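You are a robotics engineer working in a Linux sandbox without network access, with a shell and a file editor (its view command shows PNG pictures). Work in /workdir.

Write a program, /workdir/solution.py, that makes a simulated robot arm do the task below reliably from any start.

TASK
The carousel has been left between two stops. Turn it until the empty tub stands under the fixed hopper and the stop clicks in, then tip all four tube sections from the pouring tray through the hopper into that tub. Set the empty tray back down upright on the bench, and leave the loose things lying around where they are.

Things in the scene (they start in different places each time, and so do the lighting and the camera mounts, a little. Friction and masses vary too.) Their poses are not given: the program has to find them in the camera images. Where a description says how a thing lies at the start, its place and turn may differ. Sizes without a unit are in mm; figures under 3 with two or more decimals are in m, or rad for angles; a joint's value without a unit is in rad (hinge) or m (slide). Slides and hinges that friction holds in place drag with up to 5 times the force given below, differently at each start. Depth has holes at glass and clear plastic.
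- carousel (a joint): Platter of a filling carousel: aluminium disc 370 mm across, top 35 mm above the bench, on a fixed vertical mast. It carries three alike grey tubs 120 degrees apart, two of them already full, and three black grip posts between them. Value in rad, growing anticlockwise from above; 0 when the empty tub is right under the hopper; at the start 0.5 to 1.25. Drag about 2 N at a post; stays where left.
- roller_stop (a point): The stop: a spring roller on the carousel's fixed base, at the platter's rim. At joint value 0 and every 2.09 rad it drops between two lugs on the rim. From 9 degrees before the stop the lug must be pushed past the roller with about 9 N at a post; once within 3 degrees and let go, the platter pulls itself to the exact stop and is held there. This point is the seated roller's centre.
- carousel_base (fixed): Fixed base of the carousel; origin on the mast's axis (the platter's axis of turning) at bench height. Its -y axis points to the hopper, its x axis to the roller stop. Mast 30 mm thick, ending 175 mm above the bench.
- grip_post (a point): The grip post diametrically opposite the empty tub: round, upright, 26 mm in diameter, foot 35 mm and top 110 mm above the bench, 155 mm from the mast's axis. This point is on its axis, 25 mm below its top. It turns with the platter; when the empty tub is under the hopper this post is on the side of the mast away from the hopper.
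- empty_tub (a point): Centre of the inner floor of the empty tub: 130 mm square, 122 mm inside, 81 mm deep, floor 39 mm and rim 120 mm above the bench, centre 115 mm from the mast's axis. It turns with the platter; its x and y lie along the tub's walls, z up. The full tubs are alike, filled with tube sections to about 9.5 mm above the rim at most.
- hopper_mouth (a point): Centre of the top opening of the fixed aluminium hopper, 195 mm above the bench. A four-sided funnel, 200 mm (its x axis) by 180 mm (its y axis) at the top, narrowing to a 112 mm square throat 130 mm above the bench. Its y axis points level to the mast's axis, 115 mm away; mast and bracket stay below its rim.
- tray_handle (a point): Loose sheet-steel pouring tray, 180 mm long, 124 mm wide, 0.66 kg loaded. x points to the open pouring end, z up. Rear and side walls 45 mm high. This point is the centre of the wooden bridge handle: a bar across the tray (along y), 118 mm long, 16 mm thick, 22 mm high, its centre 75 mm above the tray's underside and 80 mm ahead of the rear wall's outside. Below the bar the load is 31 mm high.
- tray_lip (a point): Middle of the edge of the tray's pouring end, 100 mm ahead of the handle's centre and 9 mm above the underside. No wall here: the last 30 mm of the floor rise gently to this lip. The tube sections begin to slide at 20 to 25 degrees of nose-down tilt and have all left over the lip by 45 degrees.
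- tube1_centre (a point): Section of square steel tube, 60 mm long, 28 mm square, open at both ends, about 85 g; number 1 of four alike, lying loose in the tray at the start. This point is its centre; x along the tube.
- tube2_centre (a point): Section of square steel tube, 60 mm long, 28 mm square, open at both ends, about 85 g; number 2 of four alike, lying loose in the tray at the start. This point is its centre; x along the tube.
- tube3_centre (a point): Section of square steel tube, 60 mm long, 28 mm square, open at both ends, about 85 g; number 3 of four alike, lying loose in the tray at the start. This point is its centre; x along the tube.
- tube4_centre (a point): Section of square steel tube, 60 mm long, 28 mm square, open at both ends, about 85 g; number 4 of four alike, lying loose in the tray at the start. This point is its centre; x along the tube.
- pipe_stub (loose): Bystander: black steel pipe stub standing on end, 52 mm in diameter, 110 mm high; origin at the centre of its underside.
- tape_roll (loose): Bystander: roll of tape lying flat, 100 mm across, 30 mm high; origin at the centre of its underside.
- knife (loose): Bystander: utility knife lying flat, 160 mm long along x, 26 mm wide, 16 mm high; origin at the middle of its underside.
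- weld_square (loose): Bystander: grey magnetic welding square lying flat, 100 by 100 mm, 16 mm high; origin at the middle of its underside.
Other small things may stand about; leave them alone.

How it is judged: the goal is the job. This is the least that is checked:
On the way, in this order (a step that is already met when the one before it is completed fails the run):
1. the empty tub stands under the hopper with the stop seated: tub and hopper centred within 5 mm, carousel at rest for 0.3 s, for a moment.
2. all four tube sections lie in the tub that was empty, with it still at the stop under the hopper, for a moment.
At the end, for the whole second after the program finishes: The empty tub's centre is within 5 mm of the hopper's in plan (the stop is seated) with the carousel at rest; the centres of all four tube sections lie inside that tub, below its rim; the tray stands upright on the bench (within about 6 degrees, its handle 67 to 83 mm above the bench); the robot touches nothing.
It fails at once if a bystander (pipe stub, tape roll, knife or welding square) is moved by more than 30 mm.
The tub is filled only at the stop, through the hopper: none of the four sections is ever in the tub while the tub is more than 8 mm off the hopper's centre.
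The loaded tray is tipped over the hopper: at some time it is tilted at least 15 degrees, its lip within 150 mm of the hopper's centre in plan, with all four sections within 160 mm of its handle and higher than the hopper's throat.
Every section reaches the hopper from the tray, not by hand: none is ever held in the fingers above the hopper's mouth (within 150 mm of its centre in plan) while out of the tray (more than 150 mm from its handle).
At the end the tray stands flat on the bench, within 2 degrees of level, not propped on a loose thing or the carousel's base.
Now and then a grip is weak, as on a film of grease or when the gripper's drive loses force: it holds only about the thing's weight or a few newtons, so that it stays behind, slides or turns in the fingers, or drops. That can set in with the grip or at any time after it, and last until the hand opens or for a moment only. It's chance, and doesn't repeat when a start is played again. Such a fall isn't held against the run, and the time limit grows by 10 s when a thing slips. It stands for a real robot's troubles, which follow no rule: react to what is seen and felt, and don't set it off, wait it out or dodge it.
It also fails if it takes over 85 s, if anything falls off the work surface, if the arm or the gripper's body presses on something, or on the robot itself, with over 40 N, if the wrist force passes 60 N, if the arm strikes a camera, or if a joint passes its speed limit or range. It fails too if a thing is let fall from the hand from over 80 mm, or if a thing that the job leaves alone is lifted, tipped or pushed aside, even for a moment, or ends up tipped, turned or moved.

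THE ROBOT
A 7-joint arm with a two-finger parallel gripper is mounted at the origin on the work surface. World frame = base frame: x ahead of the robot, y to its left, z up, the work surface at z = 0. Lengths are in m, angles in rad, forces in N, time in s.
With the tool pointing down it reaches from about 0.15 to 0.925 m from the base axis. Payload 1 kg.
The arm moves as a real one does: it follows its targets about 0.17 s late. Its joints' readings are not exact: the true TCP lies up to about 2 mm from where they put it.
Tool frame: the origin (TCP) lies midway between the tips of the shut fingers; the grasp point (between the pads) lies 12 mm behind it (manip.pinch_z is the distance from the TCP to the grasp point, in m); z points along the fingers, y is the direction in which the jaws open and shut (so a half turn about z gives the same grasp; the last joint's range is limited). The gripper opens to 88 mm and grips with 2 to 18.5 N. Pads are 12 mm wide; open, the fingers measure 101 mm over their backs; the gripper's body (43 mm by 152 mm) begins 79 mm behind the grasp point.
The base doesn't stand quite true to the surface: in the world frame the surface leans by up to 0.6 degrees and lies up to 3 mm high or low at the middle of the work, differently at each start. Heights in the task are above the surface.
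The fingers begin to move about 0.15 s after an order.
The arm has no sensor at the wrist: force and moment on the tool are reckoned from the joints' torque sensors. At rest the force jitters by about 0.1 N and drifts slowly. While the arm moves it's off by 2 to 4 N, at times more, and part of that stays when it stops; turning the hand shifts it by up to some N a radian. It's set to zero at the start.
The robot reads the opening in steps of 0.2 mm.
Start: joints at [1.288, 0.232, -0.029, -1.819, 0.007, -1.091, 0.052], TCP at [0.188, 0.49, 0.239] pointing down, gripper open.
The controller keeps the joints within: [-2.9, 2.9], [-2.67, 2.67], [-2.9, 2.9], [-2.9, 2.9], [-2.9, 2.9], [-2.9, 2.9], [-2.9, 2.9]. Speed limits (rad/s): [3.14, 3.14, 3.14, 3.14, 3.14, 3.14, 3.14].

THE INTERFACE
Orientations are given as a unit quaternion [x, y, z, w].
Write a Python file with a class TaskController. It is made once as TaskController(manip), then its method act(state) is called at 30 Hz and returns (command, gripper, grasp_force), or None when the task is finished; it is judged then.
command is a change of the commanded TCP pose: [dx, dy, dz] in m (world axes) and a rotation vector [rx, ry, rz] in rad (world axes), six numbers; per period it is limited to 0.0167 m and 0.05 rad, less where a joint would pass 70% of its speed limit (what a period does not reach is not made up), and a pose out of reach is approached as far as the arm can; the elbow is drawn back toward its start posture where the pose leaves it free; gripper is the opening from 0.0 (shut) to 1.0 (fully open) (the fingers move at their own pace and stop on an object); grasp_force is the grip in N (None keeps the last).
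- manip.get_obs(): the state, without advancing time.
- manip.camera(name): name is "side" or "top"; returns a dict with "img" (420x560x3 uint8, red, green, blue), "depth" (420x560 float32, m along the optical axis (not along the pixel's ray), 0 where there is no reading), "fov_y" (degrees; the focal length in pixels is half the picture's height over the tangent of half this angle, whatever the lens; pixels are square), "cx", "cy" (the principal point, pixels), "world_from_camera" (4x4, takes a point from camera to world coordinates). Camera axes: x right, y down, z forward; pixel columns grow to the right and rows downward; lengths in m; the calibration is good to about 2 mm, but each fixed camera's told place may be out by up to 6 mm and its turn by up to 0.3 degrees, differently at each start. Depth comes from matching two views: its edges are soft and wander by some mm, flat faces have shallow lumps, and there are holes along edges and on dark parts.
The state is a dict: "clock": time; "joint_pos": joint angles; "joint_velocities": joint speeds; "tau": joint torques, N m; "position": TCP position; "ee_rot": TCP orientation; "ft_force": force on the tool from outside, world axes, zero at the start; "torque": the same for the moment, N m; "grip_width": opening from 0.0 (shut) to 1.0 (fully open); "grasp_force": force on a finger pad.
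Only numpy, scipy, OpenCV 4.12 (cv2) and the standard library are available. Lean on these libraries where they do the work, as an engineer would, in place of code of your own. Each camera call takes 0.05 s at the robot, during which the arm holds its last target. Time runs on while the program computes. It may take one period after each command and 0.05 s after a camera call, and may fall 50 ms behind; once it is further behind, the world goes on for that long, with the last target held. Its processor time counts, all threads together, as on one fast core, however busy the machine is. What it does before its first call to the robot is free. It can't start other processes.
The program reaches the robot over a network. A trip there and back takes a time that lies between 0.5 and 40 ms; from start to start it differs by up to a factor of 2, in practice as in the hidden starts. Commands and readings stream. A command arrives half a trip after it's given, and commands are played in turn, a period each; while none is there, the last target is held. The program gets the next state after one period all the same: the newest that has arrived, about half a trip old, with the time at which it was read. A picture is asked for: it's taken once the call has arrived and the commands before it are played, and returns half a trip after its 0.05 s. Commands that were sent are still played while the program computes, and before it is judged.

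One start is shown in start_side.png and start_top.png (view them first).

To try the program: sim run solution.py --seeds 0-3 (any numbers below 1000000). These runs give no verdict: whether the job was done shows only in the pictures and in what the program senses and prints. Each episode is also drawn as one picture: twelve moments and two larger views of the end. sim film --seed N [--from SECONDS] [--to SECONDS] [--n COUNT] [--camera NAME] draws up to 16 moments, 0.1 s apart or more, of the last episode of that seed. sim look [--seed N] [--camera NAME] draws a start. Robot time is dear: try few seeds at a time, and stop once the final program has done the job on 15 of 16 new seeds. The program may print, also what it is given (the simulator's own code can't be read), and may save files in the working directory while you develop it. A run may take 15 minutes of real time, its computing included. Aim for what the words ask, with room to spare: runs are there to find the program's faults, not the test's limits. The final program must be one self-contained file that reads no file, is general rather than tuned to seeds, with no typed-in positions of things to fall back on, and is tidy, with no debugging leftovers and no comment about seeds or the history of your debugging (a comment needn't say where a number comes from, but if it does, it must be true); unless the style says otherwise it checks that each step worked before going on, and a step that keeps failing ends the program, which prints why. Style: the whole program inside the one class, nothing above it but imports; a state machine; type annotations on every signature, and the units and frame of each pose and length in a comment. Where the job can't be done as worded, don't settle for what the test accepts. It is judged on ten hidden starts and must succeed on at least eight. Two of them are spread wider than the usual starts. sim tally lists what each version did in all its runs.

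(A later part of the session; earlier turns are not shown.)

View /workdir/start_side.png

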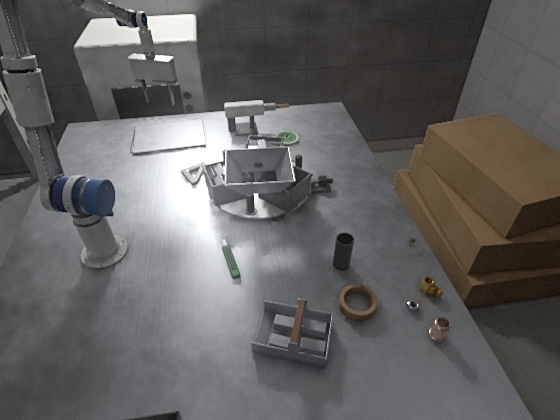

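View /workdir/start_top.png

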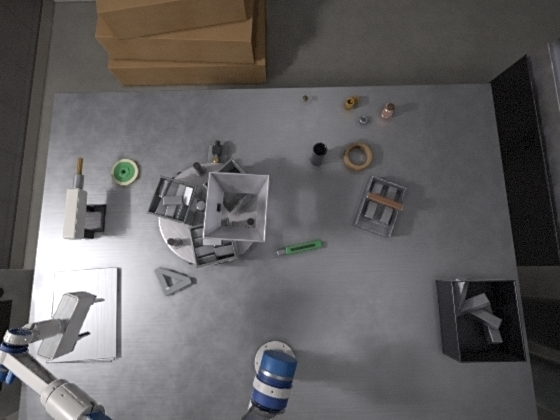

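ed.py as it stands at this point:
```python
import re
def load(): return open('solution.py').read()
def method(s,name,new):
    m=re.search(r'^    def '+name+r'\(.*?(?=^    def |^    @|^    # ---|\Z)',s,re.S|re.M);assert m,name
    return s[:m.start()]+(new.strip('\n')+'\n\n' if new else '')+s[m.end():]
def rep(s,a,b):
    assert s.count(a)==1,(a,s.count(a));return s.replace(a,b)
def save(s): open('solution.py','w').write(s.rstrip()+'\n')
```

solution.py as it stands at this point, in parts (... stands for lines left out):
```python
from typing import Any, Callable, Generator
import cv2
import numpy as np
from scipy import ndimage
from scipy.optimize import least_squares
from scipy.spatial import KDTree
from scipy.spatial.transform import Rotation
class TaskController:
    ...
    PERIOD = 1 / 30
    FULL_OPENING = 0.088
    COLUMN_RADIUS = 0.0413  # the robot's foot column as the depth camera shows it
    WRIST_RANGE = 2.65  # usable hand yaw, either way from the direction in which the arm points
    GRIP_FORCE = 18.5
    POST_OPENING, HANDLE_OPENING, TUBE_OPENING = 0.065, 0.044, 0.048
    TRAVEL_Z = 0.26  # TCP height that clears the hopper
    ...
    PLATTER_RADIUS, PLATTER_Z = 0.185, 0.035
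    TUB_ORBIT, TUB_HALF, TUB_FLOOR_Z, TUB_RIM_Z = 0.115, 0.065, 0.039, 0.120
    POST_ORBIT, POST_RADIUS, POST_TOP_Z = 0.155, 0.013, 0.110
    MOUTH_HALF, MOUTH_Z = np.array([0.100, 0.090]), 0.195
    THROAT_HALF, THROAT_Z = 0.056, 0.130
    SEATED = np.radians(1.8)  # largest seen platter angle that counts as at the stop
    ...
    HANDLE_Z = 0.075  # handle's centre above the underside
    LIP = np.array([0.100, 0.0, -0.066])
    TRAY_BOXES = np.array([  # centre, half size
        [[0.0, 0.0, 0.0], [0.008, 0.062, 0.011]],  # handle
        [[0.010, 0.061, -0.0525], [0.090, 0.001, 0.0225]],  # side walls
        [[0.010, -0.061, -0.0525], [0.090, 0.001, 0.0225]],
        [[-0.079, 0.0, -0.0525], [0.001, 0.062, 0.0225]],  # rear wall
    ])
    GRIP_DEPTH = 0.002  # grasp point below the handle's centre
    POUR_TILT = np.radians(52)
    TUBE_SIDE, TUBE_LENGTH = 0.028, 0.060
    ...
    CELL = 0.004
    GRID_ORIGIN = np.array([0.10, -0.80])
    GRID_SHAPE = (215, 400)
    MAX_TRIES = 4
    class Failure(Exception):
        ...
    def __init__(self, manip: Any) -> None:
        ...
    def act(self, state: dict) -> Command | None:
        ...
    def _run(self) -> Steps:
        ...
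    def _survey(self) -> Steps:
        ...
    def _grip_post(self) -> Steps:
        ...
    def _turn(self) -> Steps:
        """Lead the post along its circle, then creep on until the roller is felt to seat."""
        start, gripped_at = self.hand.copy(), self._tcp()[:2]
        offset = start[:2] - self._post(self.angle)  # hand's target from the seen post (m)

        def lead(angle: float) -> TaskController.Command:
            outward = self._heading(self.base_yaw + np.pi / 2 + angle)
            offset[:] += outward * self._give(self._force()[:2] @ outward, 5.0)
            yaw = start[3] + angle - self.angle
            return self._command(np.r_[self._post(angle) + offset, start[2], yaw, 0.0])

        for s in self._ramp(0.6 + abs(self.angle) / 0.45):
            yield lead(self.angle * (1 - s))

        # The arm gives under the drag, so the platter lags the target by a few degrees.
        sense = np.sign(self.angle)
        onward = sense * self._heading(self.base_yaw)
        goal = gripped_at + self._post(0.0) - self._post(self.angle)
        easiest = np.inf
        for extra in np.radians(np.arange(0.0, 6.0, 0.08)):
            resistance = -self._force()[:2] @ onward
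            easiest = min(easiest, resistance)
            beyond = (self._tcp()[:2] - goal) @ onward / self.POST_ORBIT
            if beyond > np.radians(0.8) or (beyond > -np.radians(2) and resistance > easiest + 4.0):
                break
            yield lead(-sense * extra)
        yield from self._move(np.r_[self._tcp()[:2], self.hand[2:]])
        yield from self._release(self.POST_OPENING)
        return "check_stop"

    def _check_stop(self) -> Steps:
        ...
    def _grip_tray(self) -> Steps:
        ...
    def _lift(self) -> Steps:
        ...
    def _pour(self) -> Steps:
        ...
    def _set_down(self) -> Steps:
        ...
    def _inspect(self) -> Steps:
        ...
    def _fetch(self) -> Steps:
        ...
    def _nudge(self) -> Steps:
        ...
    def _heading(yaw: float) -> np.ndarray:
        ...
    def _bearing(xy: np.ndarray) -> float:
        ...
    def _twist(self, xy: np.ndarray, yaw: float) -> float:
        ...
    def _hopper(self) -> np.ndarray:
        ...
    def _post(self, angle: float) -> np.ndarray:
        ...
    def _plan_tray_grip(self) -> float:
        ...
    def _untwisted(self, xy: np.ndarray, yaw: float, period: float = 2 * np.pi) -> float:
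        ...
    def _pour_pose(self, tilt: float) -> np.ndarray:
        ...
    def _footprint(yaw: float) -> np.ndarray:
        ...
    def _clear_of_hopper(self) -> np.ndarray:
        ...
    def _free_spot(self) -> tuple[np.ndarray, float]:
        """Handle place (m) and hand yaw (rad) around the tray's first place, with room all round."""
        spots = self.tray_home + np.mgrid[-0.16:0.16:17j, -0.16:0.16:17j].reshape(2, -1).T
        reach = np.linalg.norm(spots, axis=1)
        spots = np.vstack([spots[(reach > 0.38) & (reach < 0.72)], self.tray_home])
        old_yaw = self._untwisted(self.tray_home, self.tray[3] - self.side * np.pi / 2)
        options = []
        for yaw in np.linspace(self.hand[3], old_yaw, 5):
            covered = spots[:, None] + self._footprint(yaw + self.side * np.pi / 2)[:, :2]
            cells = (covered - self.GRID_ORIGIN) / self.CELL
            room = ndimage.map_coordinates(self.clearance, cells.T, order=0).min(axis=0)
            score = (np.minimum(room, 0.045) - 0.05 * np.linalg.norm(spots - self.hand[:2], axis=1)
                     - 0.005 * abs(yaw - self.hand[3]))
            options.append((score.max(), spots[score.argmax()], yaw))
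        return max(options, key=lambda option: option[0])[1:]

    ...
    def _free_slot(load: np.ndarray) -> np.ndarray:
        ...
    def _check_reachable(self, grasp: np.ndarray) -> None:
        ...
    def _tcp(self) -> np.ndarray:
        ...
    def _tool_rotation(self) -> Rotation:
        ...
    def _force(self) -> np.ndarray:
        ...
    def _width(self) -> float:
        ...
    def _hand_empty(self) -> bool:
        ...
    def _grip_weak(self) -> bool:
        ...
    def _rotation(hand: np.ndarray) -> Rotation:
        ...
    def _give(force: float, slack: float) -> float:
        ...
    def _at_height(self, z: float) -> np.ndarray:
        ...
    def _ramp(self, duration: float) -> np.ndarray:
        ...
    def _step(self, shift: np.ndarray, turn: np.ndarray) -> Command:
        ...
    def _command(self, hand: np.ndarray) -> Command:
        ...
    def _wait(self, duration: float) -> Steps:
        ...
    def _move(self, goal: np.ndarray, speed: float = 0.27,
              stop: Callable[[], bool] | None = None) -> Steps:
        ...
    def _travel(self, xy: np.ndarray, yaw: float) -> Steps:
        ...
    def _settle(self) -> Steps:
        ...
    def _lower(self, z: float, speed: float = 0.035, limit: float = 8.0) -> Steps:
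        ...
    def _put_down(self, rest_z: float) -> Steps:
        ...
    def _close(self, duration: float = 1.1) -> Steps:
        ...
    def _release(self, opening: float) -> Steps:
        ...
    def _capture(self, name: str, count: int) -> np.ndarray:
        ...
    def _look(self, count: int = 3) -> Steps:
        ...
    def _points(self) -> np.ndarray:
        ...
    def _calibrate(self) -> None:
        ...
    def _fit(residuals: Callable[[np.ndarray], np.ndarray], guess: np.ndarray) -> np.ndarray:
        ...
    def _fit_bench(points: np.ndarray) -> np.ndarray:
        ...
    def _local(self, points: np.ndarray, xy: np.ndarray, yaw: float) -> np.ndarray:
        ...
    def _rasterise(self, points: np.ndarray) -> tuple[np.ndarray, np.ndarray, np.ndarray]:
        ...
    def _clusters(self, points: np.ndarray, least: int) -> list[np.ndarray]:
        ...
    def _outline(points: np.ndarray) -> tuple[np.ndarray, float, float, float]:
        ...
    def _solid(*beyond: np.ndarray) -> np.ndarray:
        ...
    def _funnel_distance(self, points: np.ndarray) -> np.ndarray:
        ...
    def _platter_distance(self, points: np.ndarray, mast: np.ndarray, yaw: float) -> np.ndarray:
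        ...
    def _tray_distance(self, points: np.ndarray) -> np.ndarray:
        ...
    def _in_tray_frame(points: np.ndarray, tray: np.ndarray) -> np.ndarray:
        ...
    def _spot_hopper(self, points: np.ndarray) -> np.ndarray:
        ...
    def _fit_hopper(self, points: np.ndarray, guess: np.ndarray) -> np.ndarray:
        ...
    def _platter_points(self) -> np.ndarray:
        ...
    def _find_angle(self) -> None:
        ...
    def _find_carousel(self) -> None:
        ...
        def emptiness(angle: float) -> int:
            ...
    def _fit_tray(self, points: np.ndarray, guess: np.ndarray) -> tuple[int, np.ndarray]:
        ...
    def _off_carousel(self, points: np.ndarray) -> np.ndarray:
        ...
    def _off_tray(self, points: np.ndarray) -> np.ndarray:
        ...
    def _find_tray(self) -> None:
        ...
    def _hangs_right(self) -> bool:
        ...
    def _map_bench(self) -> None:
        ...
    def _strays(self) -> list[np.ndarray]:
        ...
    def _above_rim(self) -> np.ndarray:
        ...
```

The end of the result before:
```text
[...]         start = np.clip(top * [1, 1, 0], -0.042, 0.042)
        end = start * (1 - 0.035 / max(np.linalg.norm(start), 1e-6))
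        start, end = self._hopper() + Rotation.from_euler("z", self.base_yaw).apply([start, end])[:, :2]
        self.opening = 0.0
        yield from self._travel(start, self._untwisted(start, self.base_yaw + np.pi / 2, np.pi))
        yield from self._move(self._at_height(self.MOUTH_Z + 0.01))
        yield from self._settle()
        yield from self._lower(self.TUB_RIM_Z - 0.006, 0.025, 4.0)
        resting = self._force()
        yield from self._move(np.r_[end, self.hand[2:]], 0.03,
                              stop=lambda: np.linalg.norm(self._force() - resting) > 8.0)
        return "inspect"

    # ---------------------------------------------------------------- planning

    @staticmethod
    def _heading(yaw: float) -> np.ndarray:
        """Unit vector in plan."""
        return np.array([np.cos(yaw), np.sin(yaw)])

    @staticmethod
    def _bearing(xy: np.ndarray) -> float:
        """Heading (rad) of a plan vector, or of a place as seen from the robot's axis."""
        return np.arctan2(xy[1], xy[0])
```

```bash
cd /workdir; python3 - <<'E'
from ed import *
s=load()
s=rep(s,'''        start, gripped_at = self.hand.copy(), self._tcp()[:2]
''','''        start, gripped_at = self.hand.copy(), self._tcp()[:2]  # hand pose; TCP in plan (m)
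''')
s=rep(s,'''        old_yaw = self._untwisted(self.tray_home, self.tray[3] - self.side * np.pi / 2)''','''        old_yaw = self._untwisted(self.tray[:2], self.tray[3] - self.side * np.pi / 2)''')
save(s)
import ast
t=ast.parse(s)
print([type(n).__name__ for n in t.body],[f.name for f in ast.walk(t) if isinstance(f,ast.FunctionDef) and (f.returns is None or any(a.annotation is None and a.arg!='self' for a in f.args.args))])
import re
print([n for n in set(re.findall(r'\b(_[a-z_]+|[A-Z][A-Z_]{3,})\b',s)) if len(re.findall(r'\b'+n+r'\b',s))<2],max(map(len,s.splitlines())))
E
sed -n '330,$p' solution.py
```

```text
['ImportFrom', 'Import', 'Import', 'ImportFrom', 'ImportFrom', 'ImportFrom', 'ImportFrom', 'ClassDef'] []
['__init__'] 108
        return np.arctan2(xy[1], xy[0])

    def _twist(self, xy: np.ndarray, yaw: float) -> float:
        """About how far the last joint is from its middle with the hand at xy and yaw (rad)."""
        return abs(self._bearing(xy) - yaw)

    def _hopper(self) -> np.ndarray:
        """The hopper's centre in plan (m)."""
        return self.mast + self.TUB_ORBIT * self._heading(self.base_yaw - np.pi / 2)

    def _post(self, angle: float) -> np.ndarray:
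        """The grip post's place in plan (m) at a platter angle (rad)."""
        return self.mast + self.POST_ORBIT * self._heading(self.base_yaw + np.pi / 2 + angle)

    def _plan_tray_grip(self) -> float:
        """Choose a grip and a pouring direction that the wrist can join; returns the grip's yaw.

        Pouring toward the mast is preferred, as the hopper is widest across that direction.
        """
        hopper = self._hopper()
        outward = self.base_yaw + (np.pi if self._heading(self.base_yaw) @ hopper < 0 else 0.0)
        plans = []
        for rank, heading in enumerate((self.base_yaw + np.pi / 2, outward)):
            stand = hopper - self.LIP[0] * self._heading(heading)
            for side in (1, -1):
                grip = self._untwisted(self.tray[:2], self.tray[3] - side * np.pi / 2)
                pour = self._untwisted(stand, heading - side * np.pi / 2)
                # Tilting the hand turns the last joint further.
                twist = max(self._twist(self.tray[:2], grip), self._twist(stand, pour) + 0.5)
                plans.append((max(twist, self.WRIST_RANGE), rank, twist, side, grip, pour))
        *_, self.side, grip, self.pour_yaw = min(plans)
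        return grip

    def _untwisted(self, xy: np.ndarray, yaw: float, period: float = 2 * np.pi) -> float:
        """The equivalent of a hand yaw (rad) that twists the wrist least at xy."""
        return yaw + period * round((self._bearing(xy) - yaw) / period)

    def _pour_pose(self, tilt: float) -> np.ndarray:
        """Hand pose that holds the lip just short of the hopper's centre at a nose-down tilt."""
        heading = self.pour_yaw + self.side * np.pi / 2
        above_mouth = np.interp(np.degrees(tilt), [0, 25, 50], [0.035, 0.005, 0.0])
        lip = np.r_[self._hopper() - 0.035 * self._heading(heading), self.MOUTH_Z + above_mouth]
        tcp = np.array([0.0, 0.0, -self.GRIP_DEPTH - self.manip.pinch_z])  # tray frame
        position = lip + Rotation.from_euler("ZY", [heading, tilt]).apply(tcp - self.LIP)
        return np.r_[position, self.pour_yaw, -self.side * tilt]

    @staticmethod
    def _footprint(yaw: float) -> np.ndarray:
        """Level offsets (m) from the handle that cover a tray with this heading (rad)."""
        return Rotation.from_euler("z", yaw).apply(
            np.mgrid[-0.08:0.10:13j, -0.062:0.062:9j, 0:1].reshape(3, -1).T)

    def _clear_of_hopper(self) -> np.ndarray:
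        """Plan shift (m) that a standing tray needs before it can rise past the hopper's rim."""
        covered = self.tray[:3] + self._footprint(self.tray[3])
        away = self._heading(self._bearing(self.tray[:2] - self._hopper()))
        shift = np.zeros(2)
        while (abs(self._local(covered, self._hopper() - shift, self.base_yaw)[:, :2])
               < self.MOUTH_HALF + 0.008).all(axis=1).any():
            shift += 0.005 * away
        return shift

    def _free_spot(self) -> tuple[np.ndarray, float]:
        """Handle place (m) and hand yaw (rad) around the tray's first place, with room all round."""
        spots = self.tray_home + np.mgrid[-0.16:0.16:17j, -0.16:0.16:17j].reshape(2, -1).T
        reach = np.linalg.norm(spots, axis=1)
        spots = np.vstack([spots[(reach > 0.38) & (reach < 0.72)], self.tray_home])
        old_yaw = self._untwisted(self.tray[:2], self.tray[3] - self.side * np.pi / 2)
        options = []
        for yaw in np.linspace(self.hand[3], old_yaw, 5):
            covered = spots[:, None] + self._footprint(yaw + self.side * np.pi / 2)[:, :2]
            cells = (covered - self.GRID_ORIGIN) / self.CELL
            room = ndimage.map_coordinates(self.clearance, cells.T, order=0).min(axis=0)
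            score = (np.minimum(room, 0.045) - 0.05 * np.linalg.norm(spots - self.hand[:2], axis=1)
                     - 0.005 * abs(yaw - self.hand[3]))
            options.append((score.max(), spots[score.argmax()], yaw))
        return max(options, key=lambda option: option[0])[1:]

    @staticmethod
    def _free_slot(load: np.ndarray) -> np.ndarray:
        """Where in the tray a section comes to lie lowest (m, tray axes, z above the bench)."""
        slots = []
        for x in (0.045, -0.043):
            for y in (-0.024, 0.024, 0.0):
                heights = load[(abs(load[:, :2] - [x, y]) < [0.024, 0.026]).all(axis=1), 2]
                heights = heights if len(heights) else np.array([0.06])
                slots.append((heights.mean(), x, y, np.percentile(heights, 90)))
        return np.array(min(slots)[1:])

    def _check_reachable(self, grasp: np.ndarray) -> None:
        """Fail if something is in the way of the gripper's body coming down to a hand pose."""
        local = self._local(self._points(), grasp[:2], grasp[3])
        local = local[(local[:, 2] > grasp[2] + 0.085) & (local[:, 2] < self.MOUTH_Z + 0.01)]
        if (abs(local[:, :2]) < [0.028, 0.082]).all(axis=1).sum() > 10:
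            raise self.Failure("a spilled section lies where the hand can't reach it")

    # ------------------------------------------------------------------ motion

    def _tcp(self) -> np.ndarray:
        return self.level.inv().apply(self.obs["position"] - self.origin)

    def _tool_rotation(self) -> Rotation:
        return self.level.inv() * Rotation.from_quat(self.obs["ee_rot"])

    def _force(self) -> np.ndarray:
        return self.level.inv().apply(np.array(self.obs["ft_force"]))

    def _width(self) -> float:
        return self.obs["grip_width"] * self.FULL_OPENING

    def _hand_empty(self) -> bool:
        return self._width() < 0.008

    def _grip_weak(self) -> bool:
        """Whether the handle is lost, no longer squeezed, or prying the fingers apart."""
        return self.obs["grasp_force"] < self.GRIP_FORCE / 2 or abs(self._width() - 0.016) > 0.003

    @staticmethod
    def _rotation(hand: np.ndarray) -> Rotation:
        """Tool orientation of a hand pose."""
        return Rotation.from_euler("ZX", [hand[3], np.pi + hand[4]])

    @staticmethod
    def _give(force: float, slack: float) -> float:
        """Step (m a period) that gives way to the part of a force beyond slack (N)."""
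        return float(np.clip(2e-5 * (force - np.clip(force, -slack, slack)), -4e-4, 4e-4))

    def _at_height(self, z: float) -> np.ndarray:
        return np.r_[self.hand[:2], z, self.hand[3:]]

    def _ramp(self, duration: float) -> np.ndarray:
        """Smooth progress from 0 to 1, one value a period."""
        count = 1 + int(duration / self.PERIOD)
        return (1 - np.cos(np.pi * np.arange(1, count + 1) / count)) / 2

    def _step(self, shift: np.ndarray, turn: np.ndarray) -> Command:
        """The robot's command for a shift (m) and a rotation vector (rad) in bench axes."""
        change = self.level.apply([shift, turn]).ravel()
        return change, self.opening / self.FULL_OPENING, self.GRIP_FORCE

    def _command(self, hand: np.ndarray) -> Command:
        """The command that takes the target to a hand pose in one period."""
        previous, self.hand = self.hand, hand
        turn = self._rotation(hand) * self._rotation(previous).inv()
        return self._step(hand[:3] - previous[:3], turn.as_rotvec())

    def _wait(self, duration: float) -> Steps:
        for _ in range(round(duration / self.PERIOD)):
            yield self._command(self.hand)

    def _move(self, goal: np.ndarray, speed: float = 0.27,
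              stop: Callable[[], bool] | None = None) -> Steps:
        """Go straight to a hand pose at a mean speed (m/s); True if stop cut it short."""
        start, change = self.hand, goal - self.hand
        if np.abs(change).max() < 1e-4:
            return False
        distance = np.linalg.norm(change[:3])
        twist = change[3] - self._bearing(goal) + self._bearing(start)
        duration = max(distance / speed, 2 * np.sqrt(distance), abs(change[3]) / 0.9, abs(twist) / 1.1)
        for s in self._ramp(duration):
            if stop and stop():
                return True
            yield self._command(start + s * change)
        return False

    def _travel(self, xy: np.ndarray, yaw: float) -> Steps:
        """Take the empty hand over everything to above xy."""
        if self.hand[2] < self.TRAVEL_Z - 0.03:
            yield from self._move(self._at_height(self.TRAVEL_Z))
        yield from self._move(np.r_[xy, self.TRAVEL_Z, yaw, 0.0])

    def _settle(self) -> Steps:
        """In free space, let the arm arrive and take out what it is off its target."""
        yield from self._wait(0.35)
        shift = self.hand[:3] - self._tcp()
        turn = (self._rotation(self.hand) * self._tool_rotation().inv()).as_rotvec()
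        count = 1 + int(max(np.linalg.norm(shift) / 0.003, np.linalg.norm(turn) / 0.015))
        for _ in range(count):
            yield self._step(shift / count, turn / count)

    def _lower(self, z: float, speed: float = 0.035, limit: float = 8.0) -> Steps:
        """Creep down (m/s) to TCP height z (m); True if something pushed back with limit (N) first."""
        unloaded = self._force()[2]
        touched = False
        while self.hand[2] > z and not touched:
            yield self._command(self._at_height(max(z, self.hand[2] - speed * self.PERIOD)))
            touched = self._force()[2] - unloaded > limit
        if touched:
            yield self._command(self._at_height(min(self._tcp()[2] + 0.001, self.hand[2] + 0.012)))
        yield from self._wait(0.25)
        return touched

    def _put_down(self, rest_z: float) -> Steps:
        """Lower what is held until it rests, expected at TCP height rest_z (m), and let go."""
        hanging = self._force()[2]
        yield from self._move(self._at_height(min(self.hand[2], rest_z + 0.025)), 0.18,
                              stop=lambda: self._hand_empty() or self._force()[2] > hanging + 10.0)
        if not self._hand_empty():
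            yield from self._lower(rest_z - 0.008, 0.025, 6.0)
        yield from self._release(self.HANDLE_OPENING)

    def _close(self, duration: float = 1.1) -> Steps:
        """Shut the fingers, letting the hand centre itself on what they meet."""
        unloaded = self._force()
        jaws = self._heading(self.hand[3] + np.pi / 2)
        self.opening = 0.0
        for _ in range(round(duration / self.PERIOD)):
            shift = jaws * self._give((self._force() - unloaded)[:2] @ jaws, 1.5)
            yield self._command(self.hand + np.r_[shift, 0.0, 0.0, 0.0])

    def _release(self, opening: float) -> Steps:
        """Open the fingers to a width (m)."""
        self.opening = opening
        for _ in range(round(1.5 / self.PERIOD)):
            if self._width() > opening - 0.004:
                return
            yield self._command(self.hand)

    # -------------------------------------------------------------- perception

    def _capture(self, name: str, count: int) -> np.ndarray:
        """Points (m, world frame as the camera is told it) from the mean of some depth pictures."""
        shots = [self.manip.camera(name) for _ in range(count)]
        depths = np.stack([shot["depth"] for shot in shots])
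        readings = (depths > 0).sum(axis=0)
        rows, cols = np.nonzero(readings > count / 2)
        depth = depths.sum(axis=0)[rows, cols] / readings[rows, cols]
        shot = shots[0]
        focal = depths.shape[1] / 2 / np.tan(np.radians(shot["fov_y"]) / 2)
        rays = np.c_[(cols - shot["cx"]) / focal, (rows - shot["cy"]) / focal, np.ones(len(rows))]
        pose = np.asarray(shot["world_from_camera"])
        points = rays * depth[:, None] @ pose[:3, :3].T + pose[:3, 3]
        return points[(np.hypot(points[:, 0], points[:, 1]) < 1.0) & (points[:, 2] > -0.04)]

    def _look(self, count: int = 3) -> Steps:
        """Let the arm come to rest and take new views with both cameras."""
        yield from self._wait(0.2)
        for name, (turn, shift) in self.camera_fix.items():
            self.views[name] = turn.apply(self._capture(name, count)) + shift

    def _points(self) -> np.ndarray:
        """The points of both cameras' last views (m)."""
        return np.vstack(list(self.views.values()))

    def _calibrate(self) -> None:
        """Take the first views, set up the bench frame and correct the cameras' told poses.

        The bench gives each camera's lean and height, the hopper ties the two together in
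        plan, and the robot's foot column ties them to the robot.
        """
        clouds, hoppers, leans, heights = {}, {}, [], []
        for name in ("top", "side"):
            points = self._capture(name, 4)
            slope_x, slope_y, height = self._fit_bench(points)
            lean = Rotation.from_rotvec([slope_y, -slope_x, 0.0])
            shift = np.array([0.0, 0.0, -height])
            self.camera_fix[name] = (lean.inv(), shift)
            clouds[name] = lean.inv().apply(points) + shift
            guess = hoppers["top"] if hoppers else self._spot_hopper(clouds[name])
            hoppers[name] = self._fit_hopper(clouds[name], guess)
            leans.append(lean)
            heights.append(hoppers[name][:2] @ [slope_x, slope_y] + height)

        side = clouds["side"]
        column = side[(np.hypot(side[:, 0], side[:, 1]) < 0.07) & (abs(side[:, 2] - 0.07) < 0.04), :2]
        hopper = (hoppers["top"] + hoppers["side"]) / 2
        if len(column) > 100:
            foot = self._fit(lambda xy: np.linalg.norm(column - xy, axis=1) - self.COLUMN_RADIUS,
                             np.zeros(2))
            hopper[:2] = 0.3 * hopper[:2] + 0.7 * (hoppers["side"][:2] - foot)
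        for name, (_, shift) in self.camera_fix.items():
            shift[:2] = hopper[:2] - hoppers[name][:2]
            clouds[name][:, :2] += shift[:2]

        # The cameras' heights are less sure than the bench's own, so they count for a third.
        self.level = Rotation.concatenate(leans).mean()
        self.origin[2] = np.mean(heights) / 3 - self.level.apply(np.r_[hopper[:2], 0.0])[2]
        self.base_yaw = hopper[2]
        self.mast = hopper[:2] + self.TUB_ORBIT * self._heading(self.base_yaw + np.pi / 2)
        self.views = clouds

    @staticmethod
    def _fit(residuals: Callable[[np.ndarray], np.ndarray], guess: np.ndarray) -> np.ndarray:
        """Parameters that minimise distances (m), outliers aside."""
        step = least_squares(lambda change: residuals(guess + change), np.zeros(len(guess)),
                             loss="cauchy", f_scale=0.003, x_scale=0.01, ftol=1e-5, max_nfev=25)
        return guess + step.x

    @staticmethod
    def _fit_bench(points: np.ndarray) -> np.ndarray:
        """[a, b, c] of the surface z = a x + b y + c (m, the points' frame)."""
        near = points[(abs(points[:, 2]) < 0.03) & (points[:, 0] > 0.1)
                      & (np.hypot(points[:, 0], points[:, 1]) < 0.8)][::5]
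        design = np.c_[near[:, :2], np.ones(len(near))]
        plane = np.array([0.0, 0.0, np.median(near[:, 2])])
        for band in (0.015, 0.008, 0.004, 0.004):
            inliers = abs(design @ plane - near[:, 2]) < band
            plane = np.linalg.lstsq(design[inliers], near[inliers, 2], rcond=None)[0]
        return plane

    def _local(self, points: np.ndarray, xy: np.ndarray, yaw: float) -> np.ndarray:
        """Points in a frame that stands on the bench at xy (m) with a heading (rad)."""
        c, s = self._heading(yaw)
        return (points - np.r_[xy, 0.0]) @ np.array([[c, -s, 0], [s, c, 0], [0, 0, 1]])

    def _rasterise(self, points: np.ndarray) -> tuple[np.ndarray, np.ndarray, np.ndarray]:
        """Point counts on the plan grid, the points that lie on it, and their cells."""
        cells = np.rint((points[:, :2] - self.GRID_ORIGIN) / self.CELL).astype(int)
        inside = ((cells >= 0) & (cells < self.GRID_SHAPE)).all(axis=1)
        counts = np.zeros(self.GRID_SHAPE, int)
        np.add.at(counts, tuple(cells[inside].T), 1)
        return counts, points[inside], cells[inside]

    def _clusters(self, points: np.ndarray, least: int) -> list[np.ndarray]:
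        """Groups of at least so many points that hang together in plan."""
        counts, points, cells = self._rasterise(points)
        labels = ndimage.label(ndimage.binary_dilation(counts))[0][tuple(cells.T)]
        return [points[labels == label] for label in np.flatnonzero(np.bincount(labels) >= least)]

    @staticmethod
    def _outline(points: np.ndarray) -> tuple[np.ndarray, float, float, float]:
        """Centre, length, width (m) and long side's heading (rad) of the points' plan rectangle."""
        centre, (a, b), degrees = cv2.minAreaRect((points[:, :2] * 1000).astype(np.float32))
        yaw = np.radians(degrees + (90 if b > a else 0))
        return np.array(centre) / 1000, max(a, b) / 1000, min(a, b) / 1000, yaw

    @staticmethod
    def _solid(*beyond: np.ndarray) -> np.ndarray:
        """Signed distance to a box or cylinder, from how far points lie beyond each of its bounds."""
        excess = np.array(beyond)
        return np.linalg.norm(np.maximum(excess, 0), axis=0) + np.minimum(excess.max(axis=0), 0)

    def _funnel_distance(self, points: np.ndarray) -> np.ndarray:
        """Distance (m) of hopper-frame points from the funnel's walls, negative inside."""
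        flare = (self.MOUTH_HALF - self.THROAT_HALF) / (self.MOUTH_Z - self.THROAT_Z)
        half = self.THROAT_HALF + flare * (points[:, 2:] - self.THROAT_Z)
        return ((abs(points[:, :2]) - half) / np.hypot(1, flare)).max(axis=1)

    def _platter_distance(self, points: np.ndarray, mast: np.ndarray, yaw: float) -> np.ndarray:
        """Distance (m) of points from the tubs and posts, with a tub at heading yaw from mast."""
        offset = points[:, :2] - mast
        radius, z = np.hypot(*offset.T), points[:, 2]
        from_post = abs((np.arctan2(offset[:, 1], offset[:, 0]) - yaw) % (2 * np.pi / 3) - np.pi / 3)
        along, across = radius * self._heading(np.pi / 3 - from_post)
        tub = self._solid(abs(along - self.TUB_ORBIT) - self.TUB_HALF, across - self.TUB_HALF,
                          z - self.TUB_RIM_Z)
        along, across = radius * self._heading(from_post)
        post = self._solid(np.hypot(along - self.POST_ORBIT, across) - self.POST_RADIUS,
                           z - self.POST_TOP_Z)
        return np.minimum(np.maximum(tub, 0), abs(post))

    def _tray_distance(self, points: np.ndarray) -> np.ndarray:
        """Distance (m) of tray-frame points from the tray."""
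        return np.min([self._solid(*(abs(points - centre) - half).T)
                       for centre, half in self.TRAY_BOXES], axis=0)

    @staticmethod
    def _in_tray_frame(points: np.ndarray, tray: np.ndarray) -> np.ndarray:
        return (points - tray[:3]) @ Rotation.from_euler("ZYX", tray[3:]).as_matrix()

    def _spot_hopper(self, points: np.ndarray) -> np.ndarray:
        """Rough [x, y, yaw] of the hopper frame: a rim of the right size, the tubs to one side."""
        tubs = points[abs(points[:, 2] - self.TUB_RIM_Z) < 0.015, :2]
        for rim in self._clusters(points[abs(points[:, 2] - self.MOUTH_Z) < 0.012], 100):
            centre, length, width, yaw = self._outline(rim)
            if np.allclose([length, width], 2 * self.MOUTH_HALF + 0.01, atol=0.03):
                toward = (tubs[np.linalg.norm(tubs - centre, axis=1) < 0.3] - centre).sum(axis=0)
                yaws = yaw + np.pi / 2 * np.arange(-2, 2)
                return np.r_[centre, max(yaws, key=lambda y: toward @ self._heading(y + np.pi / 2))]
        raise self.Failure("the hopper is not to be seen")

    def _fit_hopper(self, points: np.ndarray, guess: np.ndarray) -> np.ndarray:
        """[x, y, yaw] of the hopper frame, fitted to the funnel's walls."""
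        walls = points[(points[:, 2] > self.THROAT_Z + 0.01) & (points[:, 2] < self.MOUTH_Z - 0.007)]
        walls = walls[abs(self._funnel_distance(self._local(walls, guess[:2], guess[2]))) < 0.025]
        if len(walls) < 200:
            raise self.Failure("too little of the hopper is to be seen")
        return self._fit(lambda p: self._funnel_distance(self._local(walls, p[:2], p[2])), guess)

    def _platter_points(self) -> np.ndarray:
        """The points that can belong to the tubs and posts."""
        points = self._points()
        points = points[(points[:, 2] > self.PLATTER_Z + 0.02) & (points[:, 2] < self.TUB_RIM_Z + 0.004)]
        return points[np.linalg.norm(points[:, :2] - self.mast, axis=1) < self.PLATTER_RADIUS + 0.02]

    def _find_angle(self) -> None:
        """Measure the platter's angle from its tubs and posts.

        They repeat every third of a turn; the reading taken is the one nearest to halfway
        between the last angle and the stop.
        """
        parts = self._platter_points()
        zero = self.base_yaw - np.pi / 2
        rough = min(self.angle / 2 + np.arange(-np.pi / 3, np.pi / 3, 0.04), key=lambda angle: np.minimum(
            self._platter_distance(parts[::4], self.mast, zero + angle), 0.02).sum())
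        self.angle = self._fit(lambda p: self._platter_distance(parts, self.mast, zero + p[0]),
                               np.array([rough]))[0]

    def _find_carousel(self) -> None:
        """Sharpen the mast's place by the tubs and posts, and find the empty tub's angle."""
        self._find_angle()
        parts, hopper, points = self._platter_points(), self._hopper(), self._points()
        fit = self._fit(lambda p: self._platter_distance(parts, p[:2], p[2]),
                        np.r_[self.mast, self.base_yaw - np.pi / 2 + self.angle])
        toward = fit[:2] - hopper
        self.base_yaw = np.arctan2(-toward[0], toward[1])
        self.mast = hopper + self.TUB_ORBIT * self._heading(self.base_yaw + np.pi / 2)
        self._find_angle()

        def emptiness(angle: float) -> int:
            heading = self.base_yaw - np.pi / 2 + angle
            local = self._local(points, self.mast + self.TUB_ORBIT * self._heading(heading), heading)
            z = local[abs(local[:, :2]).max(axis=1) < self.TUB_HALF - 0.015, 2]
            return int((z < self.TUB_FLOOR_Z + 0.04).sum() - (abs(z - self.TUB_RIM_Z + 0.01) < 0.015).sum())

        self.angle = max(self.angle + 2 * np.pi / 3 * np.arange(-1, 2), key=emptiness)

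    def _fit_tray(self, points: np.ndarray, guess: np.ndarray) -> tuple[int, np.ndarray]:
        """The number of points that lie on the tray, and its pose fitted to them."""
        local = self._in_tray_frame(points, guess)
        load = (abs(local[:, :2]) < [0.066, 0.05]).all(axis=1) & (local[:, 2] < -0.02)
        near = points[(abs(local - [0.0, 0.0, -0.03]) < [0.115, 0.08, 0.06]).all(axis=1) & ~load]
        if len(near) < 20:
            return 0, guess
        pose = self._fit(lambda p: self._tray_distance(self._in_tray_frame(near, p)), guess)
        return int((abs(self._tray_distance(self._in_tray_frame(near, pose))) < 0.004).sum()), pose

    def _off_carousel(self, points: np.ndarray) -> np.ndarray:
        """The points that lie well above the bench and outside the platter."""
        outside = np.linalg.norm(points[:, :2] - self.mast, axis=1) > self.PLATTER_RADIUS + 0.015
        return points[outside & (points[:, 2] > 0.02)]

    def _off_tray(self, points: np.ndarray) -> np.ndarray:
        """The points that lie outside the tray in plan."""
        local = self._local(points, self.tray[:2], self.tray[3])
        return points[(abs(local[:, :2] - [0.01, 0.0]) > [0.104, 0.076]).any(axis=1)]

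    def _find_tray(self) -> None:
        """Find the tray by its handle and walls, and see whether sections lie in it."""
        points, top = self._off_carousel(self._points()), self._off_carousel(self.views["top"])
        # A flat tray's handle, cut loose from any taller neighbour; a propped tray's lies higher.
        flat = points[abs(points[:, 2] - self.HANDLE_Z - 0.008) < 0.014]
        taller = KDTree(points[abs(points[:, 2] - self.HANDLE_Z - 0.035) < 0.012, :2])
        flat = flat[taller.query(flat[:, :2])[0] > 0.012]
        propped = top[abs(top[:, 2] - self.HANDLE_Z - 0.025) < 0.028]
        fits = [(0, self.tray)]
        for bar in self._clusters(flat, 40) + self._clusters(propped, 40):
            centre, length, width, yaw = self._outline(bar)
            if 0.09 < length < 0.16 and width < 0.045:
                fits += [self._fit_tray(points, np.r_[centre, self.HANDLE_Z, yaw + quarter, 0.0, 0.0])
                         for quarter in (-np.pi / 2, np.pi / 2)]
        support, self.tray = max(fits, key=lambda fit: fit[0])
        if support < 550:
            raise self.Failure("no upright tray is to be seen")
        # A section's top is looked for clear of the blurred edges of the walls and the handle.
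        local = self._in_tray_frame(top, self.tray)
        inside = (abs(local - [0.016, 0.0, -0.040]) < [0.08, 0.047, 0.010]).all(axis=1)
        self.loaded = (inside & (abs(local[:, 0]) > 0.028)).sum() > 20

    def _hangs_right(self) -> bool:
        """Whether the tray is seen level in the hand, its handle still between the pads."""
        handle = self._tcp() + [0.0, 0.0, self.GRIP_DEPTH + self.manip.pinch_z]
        expected = np.r_[handle, self.hand[3] + self.side * np.pi / 2, 0.0, 0.0]
        support, seen = self._fit_tray(self._points(), expected)
        return support > 100 and expected[2] - seen[2] < 0.009 and abs(seen[5]) < np.radians(10)

    def _map_bench(self) -> None:
        """Map how far each place on the bench is from its edge and from all but the tray."""
        points = self.views["top"]
        raised = points[(points[:, 2] > 0.009) & (points[:, 2] < self.MOUTH_Z + 0.005)]
        self.scenery = np.vstack(self._clusters(self._off_tray(raised), 12))
        occupied = self._rasterise(self.scenery)[0] > 0
        seen = ndimage.binary_closing(self._rasterise(points)[0], iterations=6)
        self.clearance = ndimage.distance_transform_edt(seen & ~occupied) * self.CELL

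    def _strays(self) -> list[np.ndarray]:
        """Hand poses that grasp the things of a section's size that are new on the bench."""
        scenery, new = KDTree(self.scenery), {}
        for name, view in self.views.items():
            points = self._off_tray(self._off_carousel(view[view[:, 2] < self.TUBE_LENGTH + 0.02]))
            new[name] = points[scenery.query(points, distance_upper_bound=0.012)[0] > 0.012]
        grasps = []
        for part in self._clusters(new["top"], 20):
            beside = np.linalg.norm(new["side"][:, :2] - part[:, :2].mean(axis=0), axis=1) < 0.045
            points = max(self._clusters(np.vstack([part, new["side"][beside]]), 20), key=len)
            height = np.percentile(points[:, 2], 90)
            centre, length, width, yaw = self._outline(points[points[:, 2] > 0.8 * height])
            side, long = self.TUBE_SIDE, self.TUBE_LENGTH
            for size in ([long, side, side], [side, side, long]):
                if np.allclose([length, width, height], size, atol=0.012):
                    grasps.append(np.r_[centre, size[2] - 0.021, self._untwisted(centre, yaw, np.pi), 0.0])
        return grasps

    def _above_rim(self) -> np.ndarray:
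        """Points (m, hopper frame) of whatever stands above the tub's rim inside the hopper."""
        points = self._local(self.views["top"], self._hopper(), self.base_yaw)
        points = points[(points[:, 2] > self.TUB_RIM_Z + 0.012) & (points[:, 2] < self.MOUTH_Z + 0.03)]
        return points[self._funnel_distance(points) < -0.011]
```

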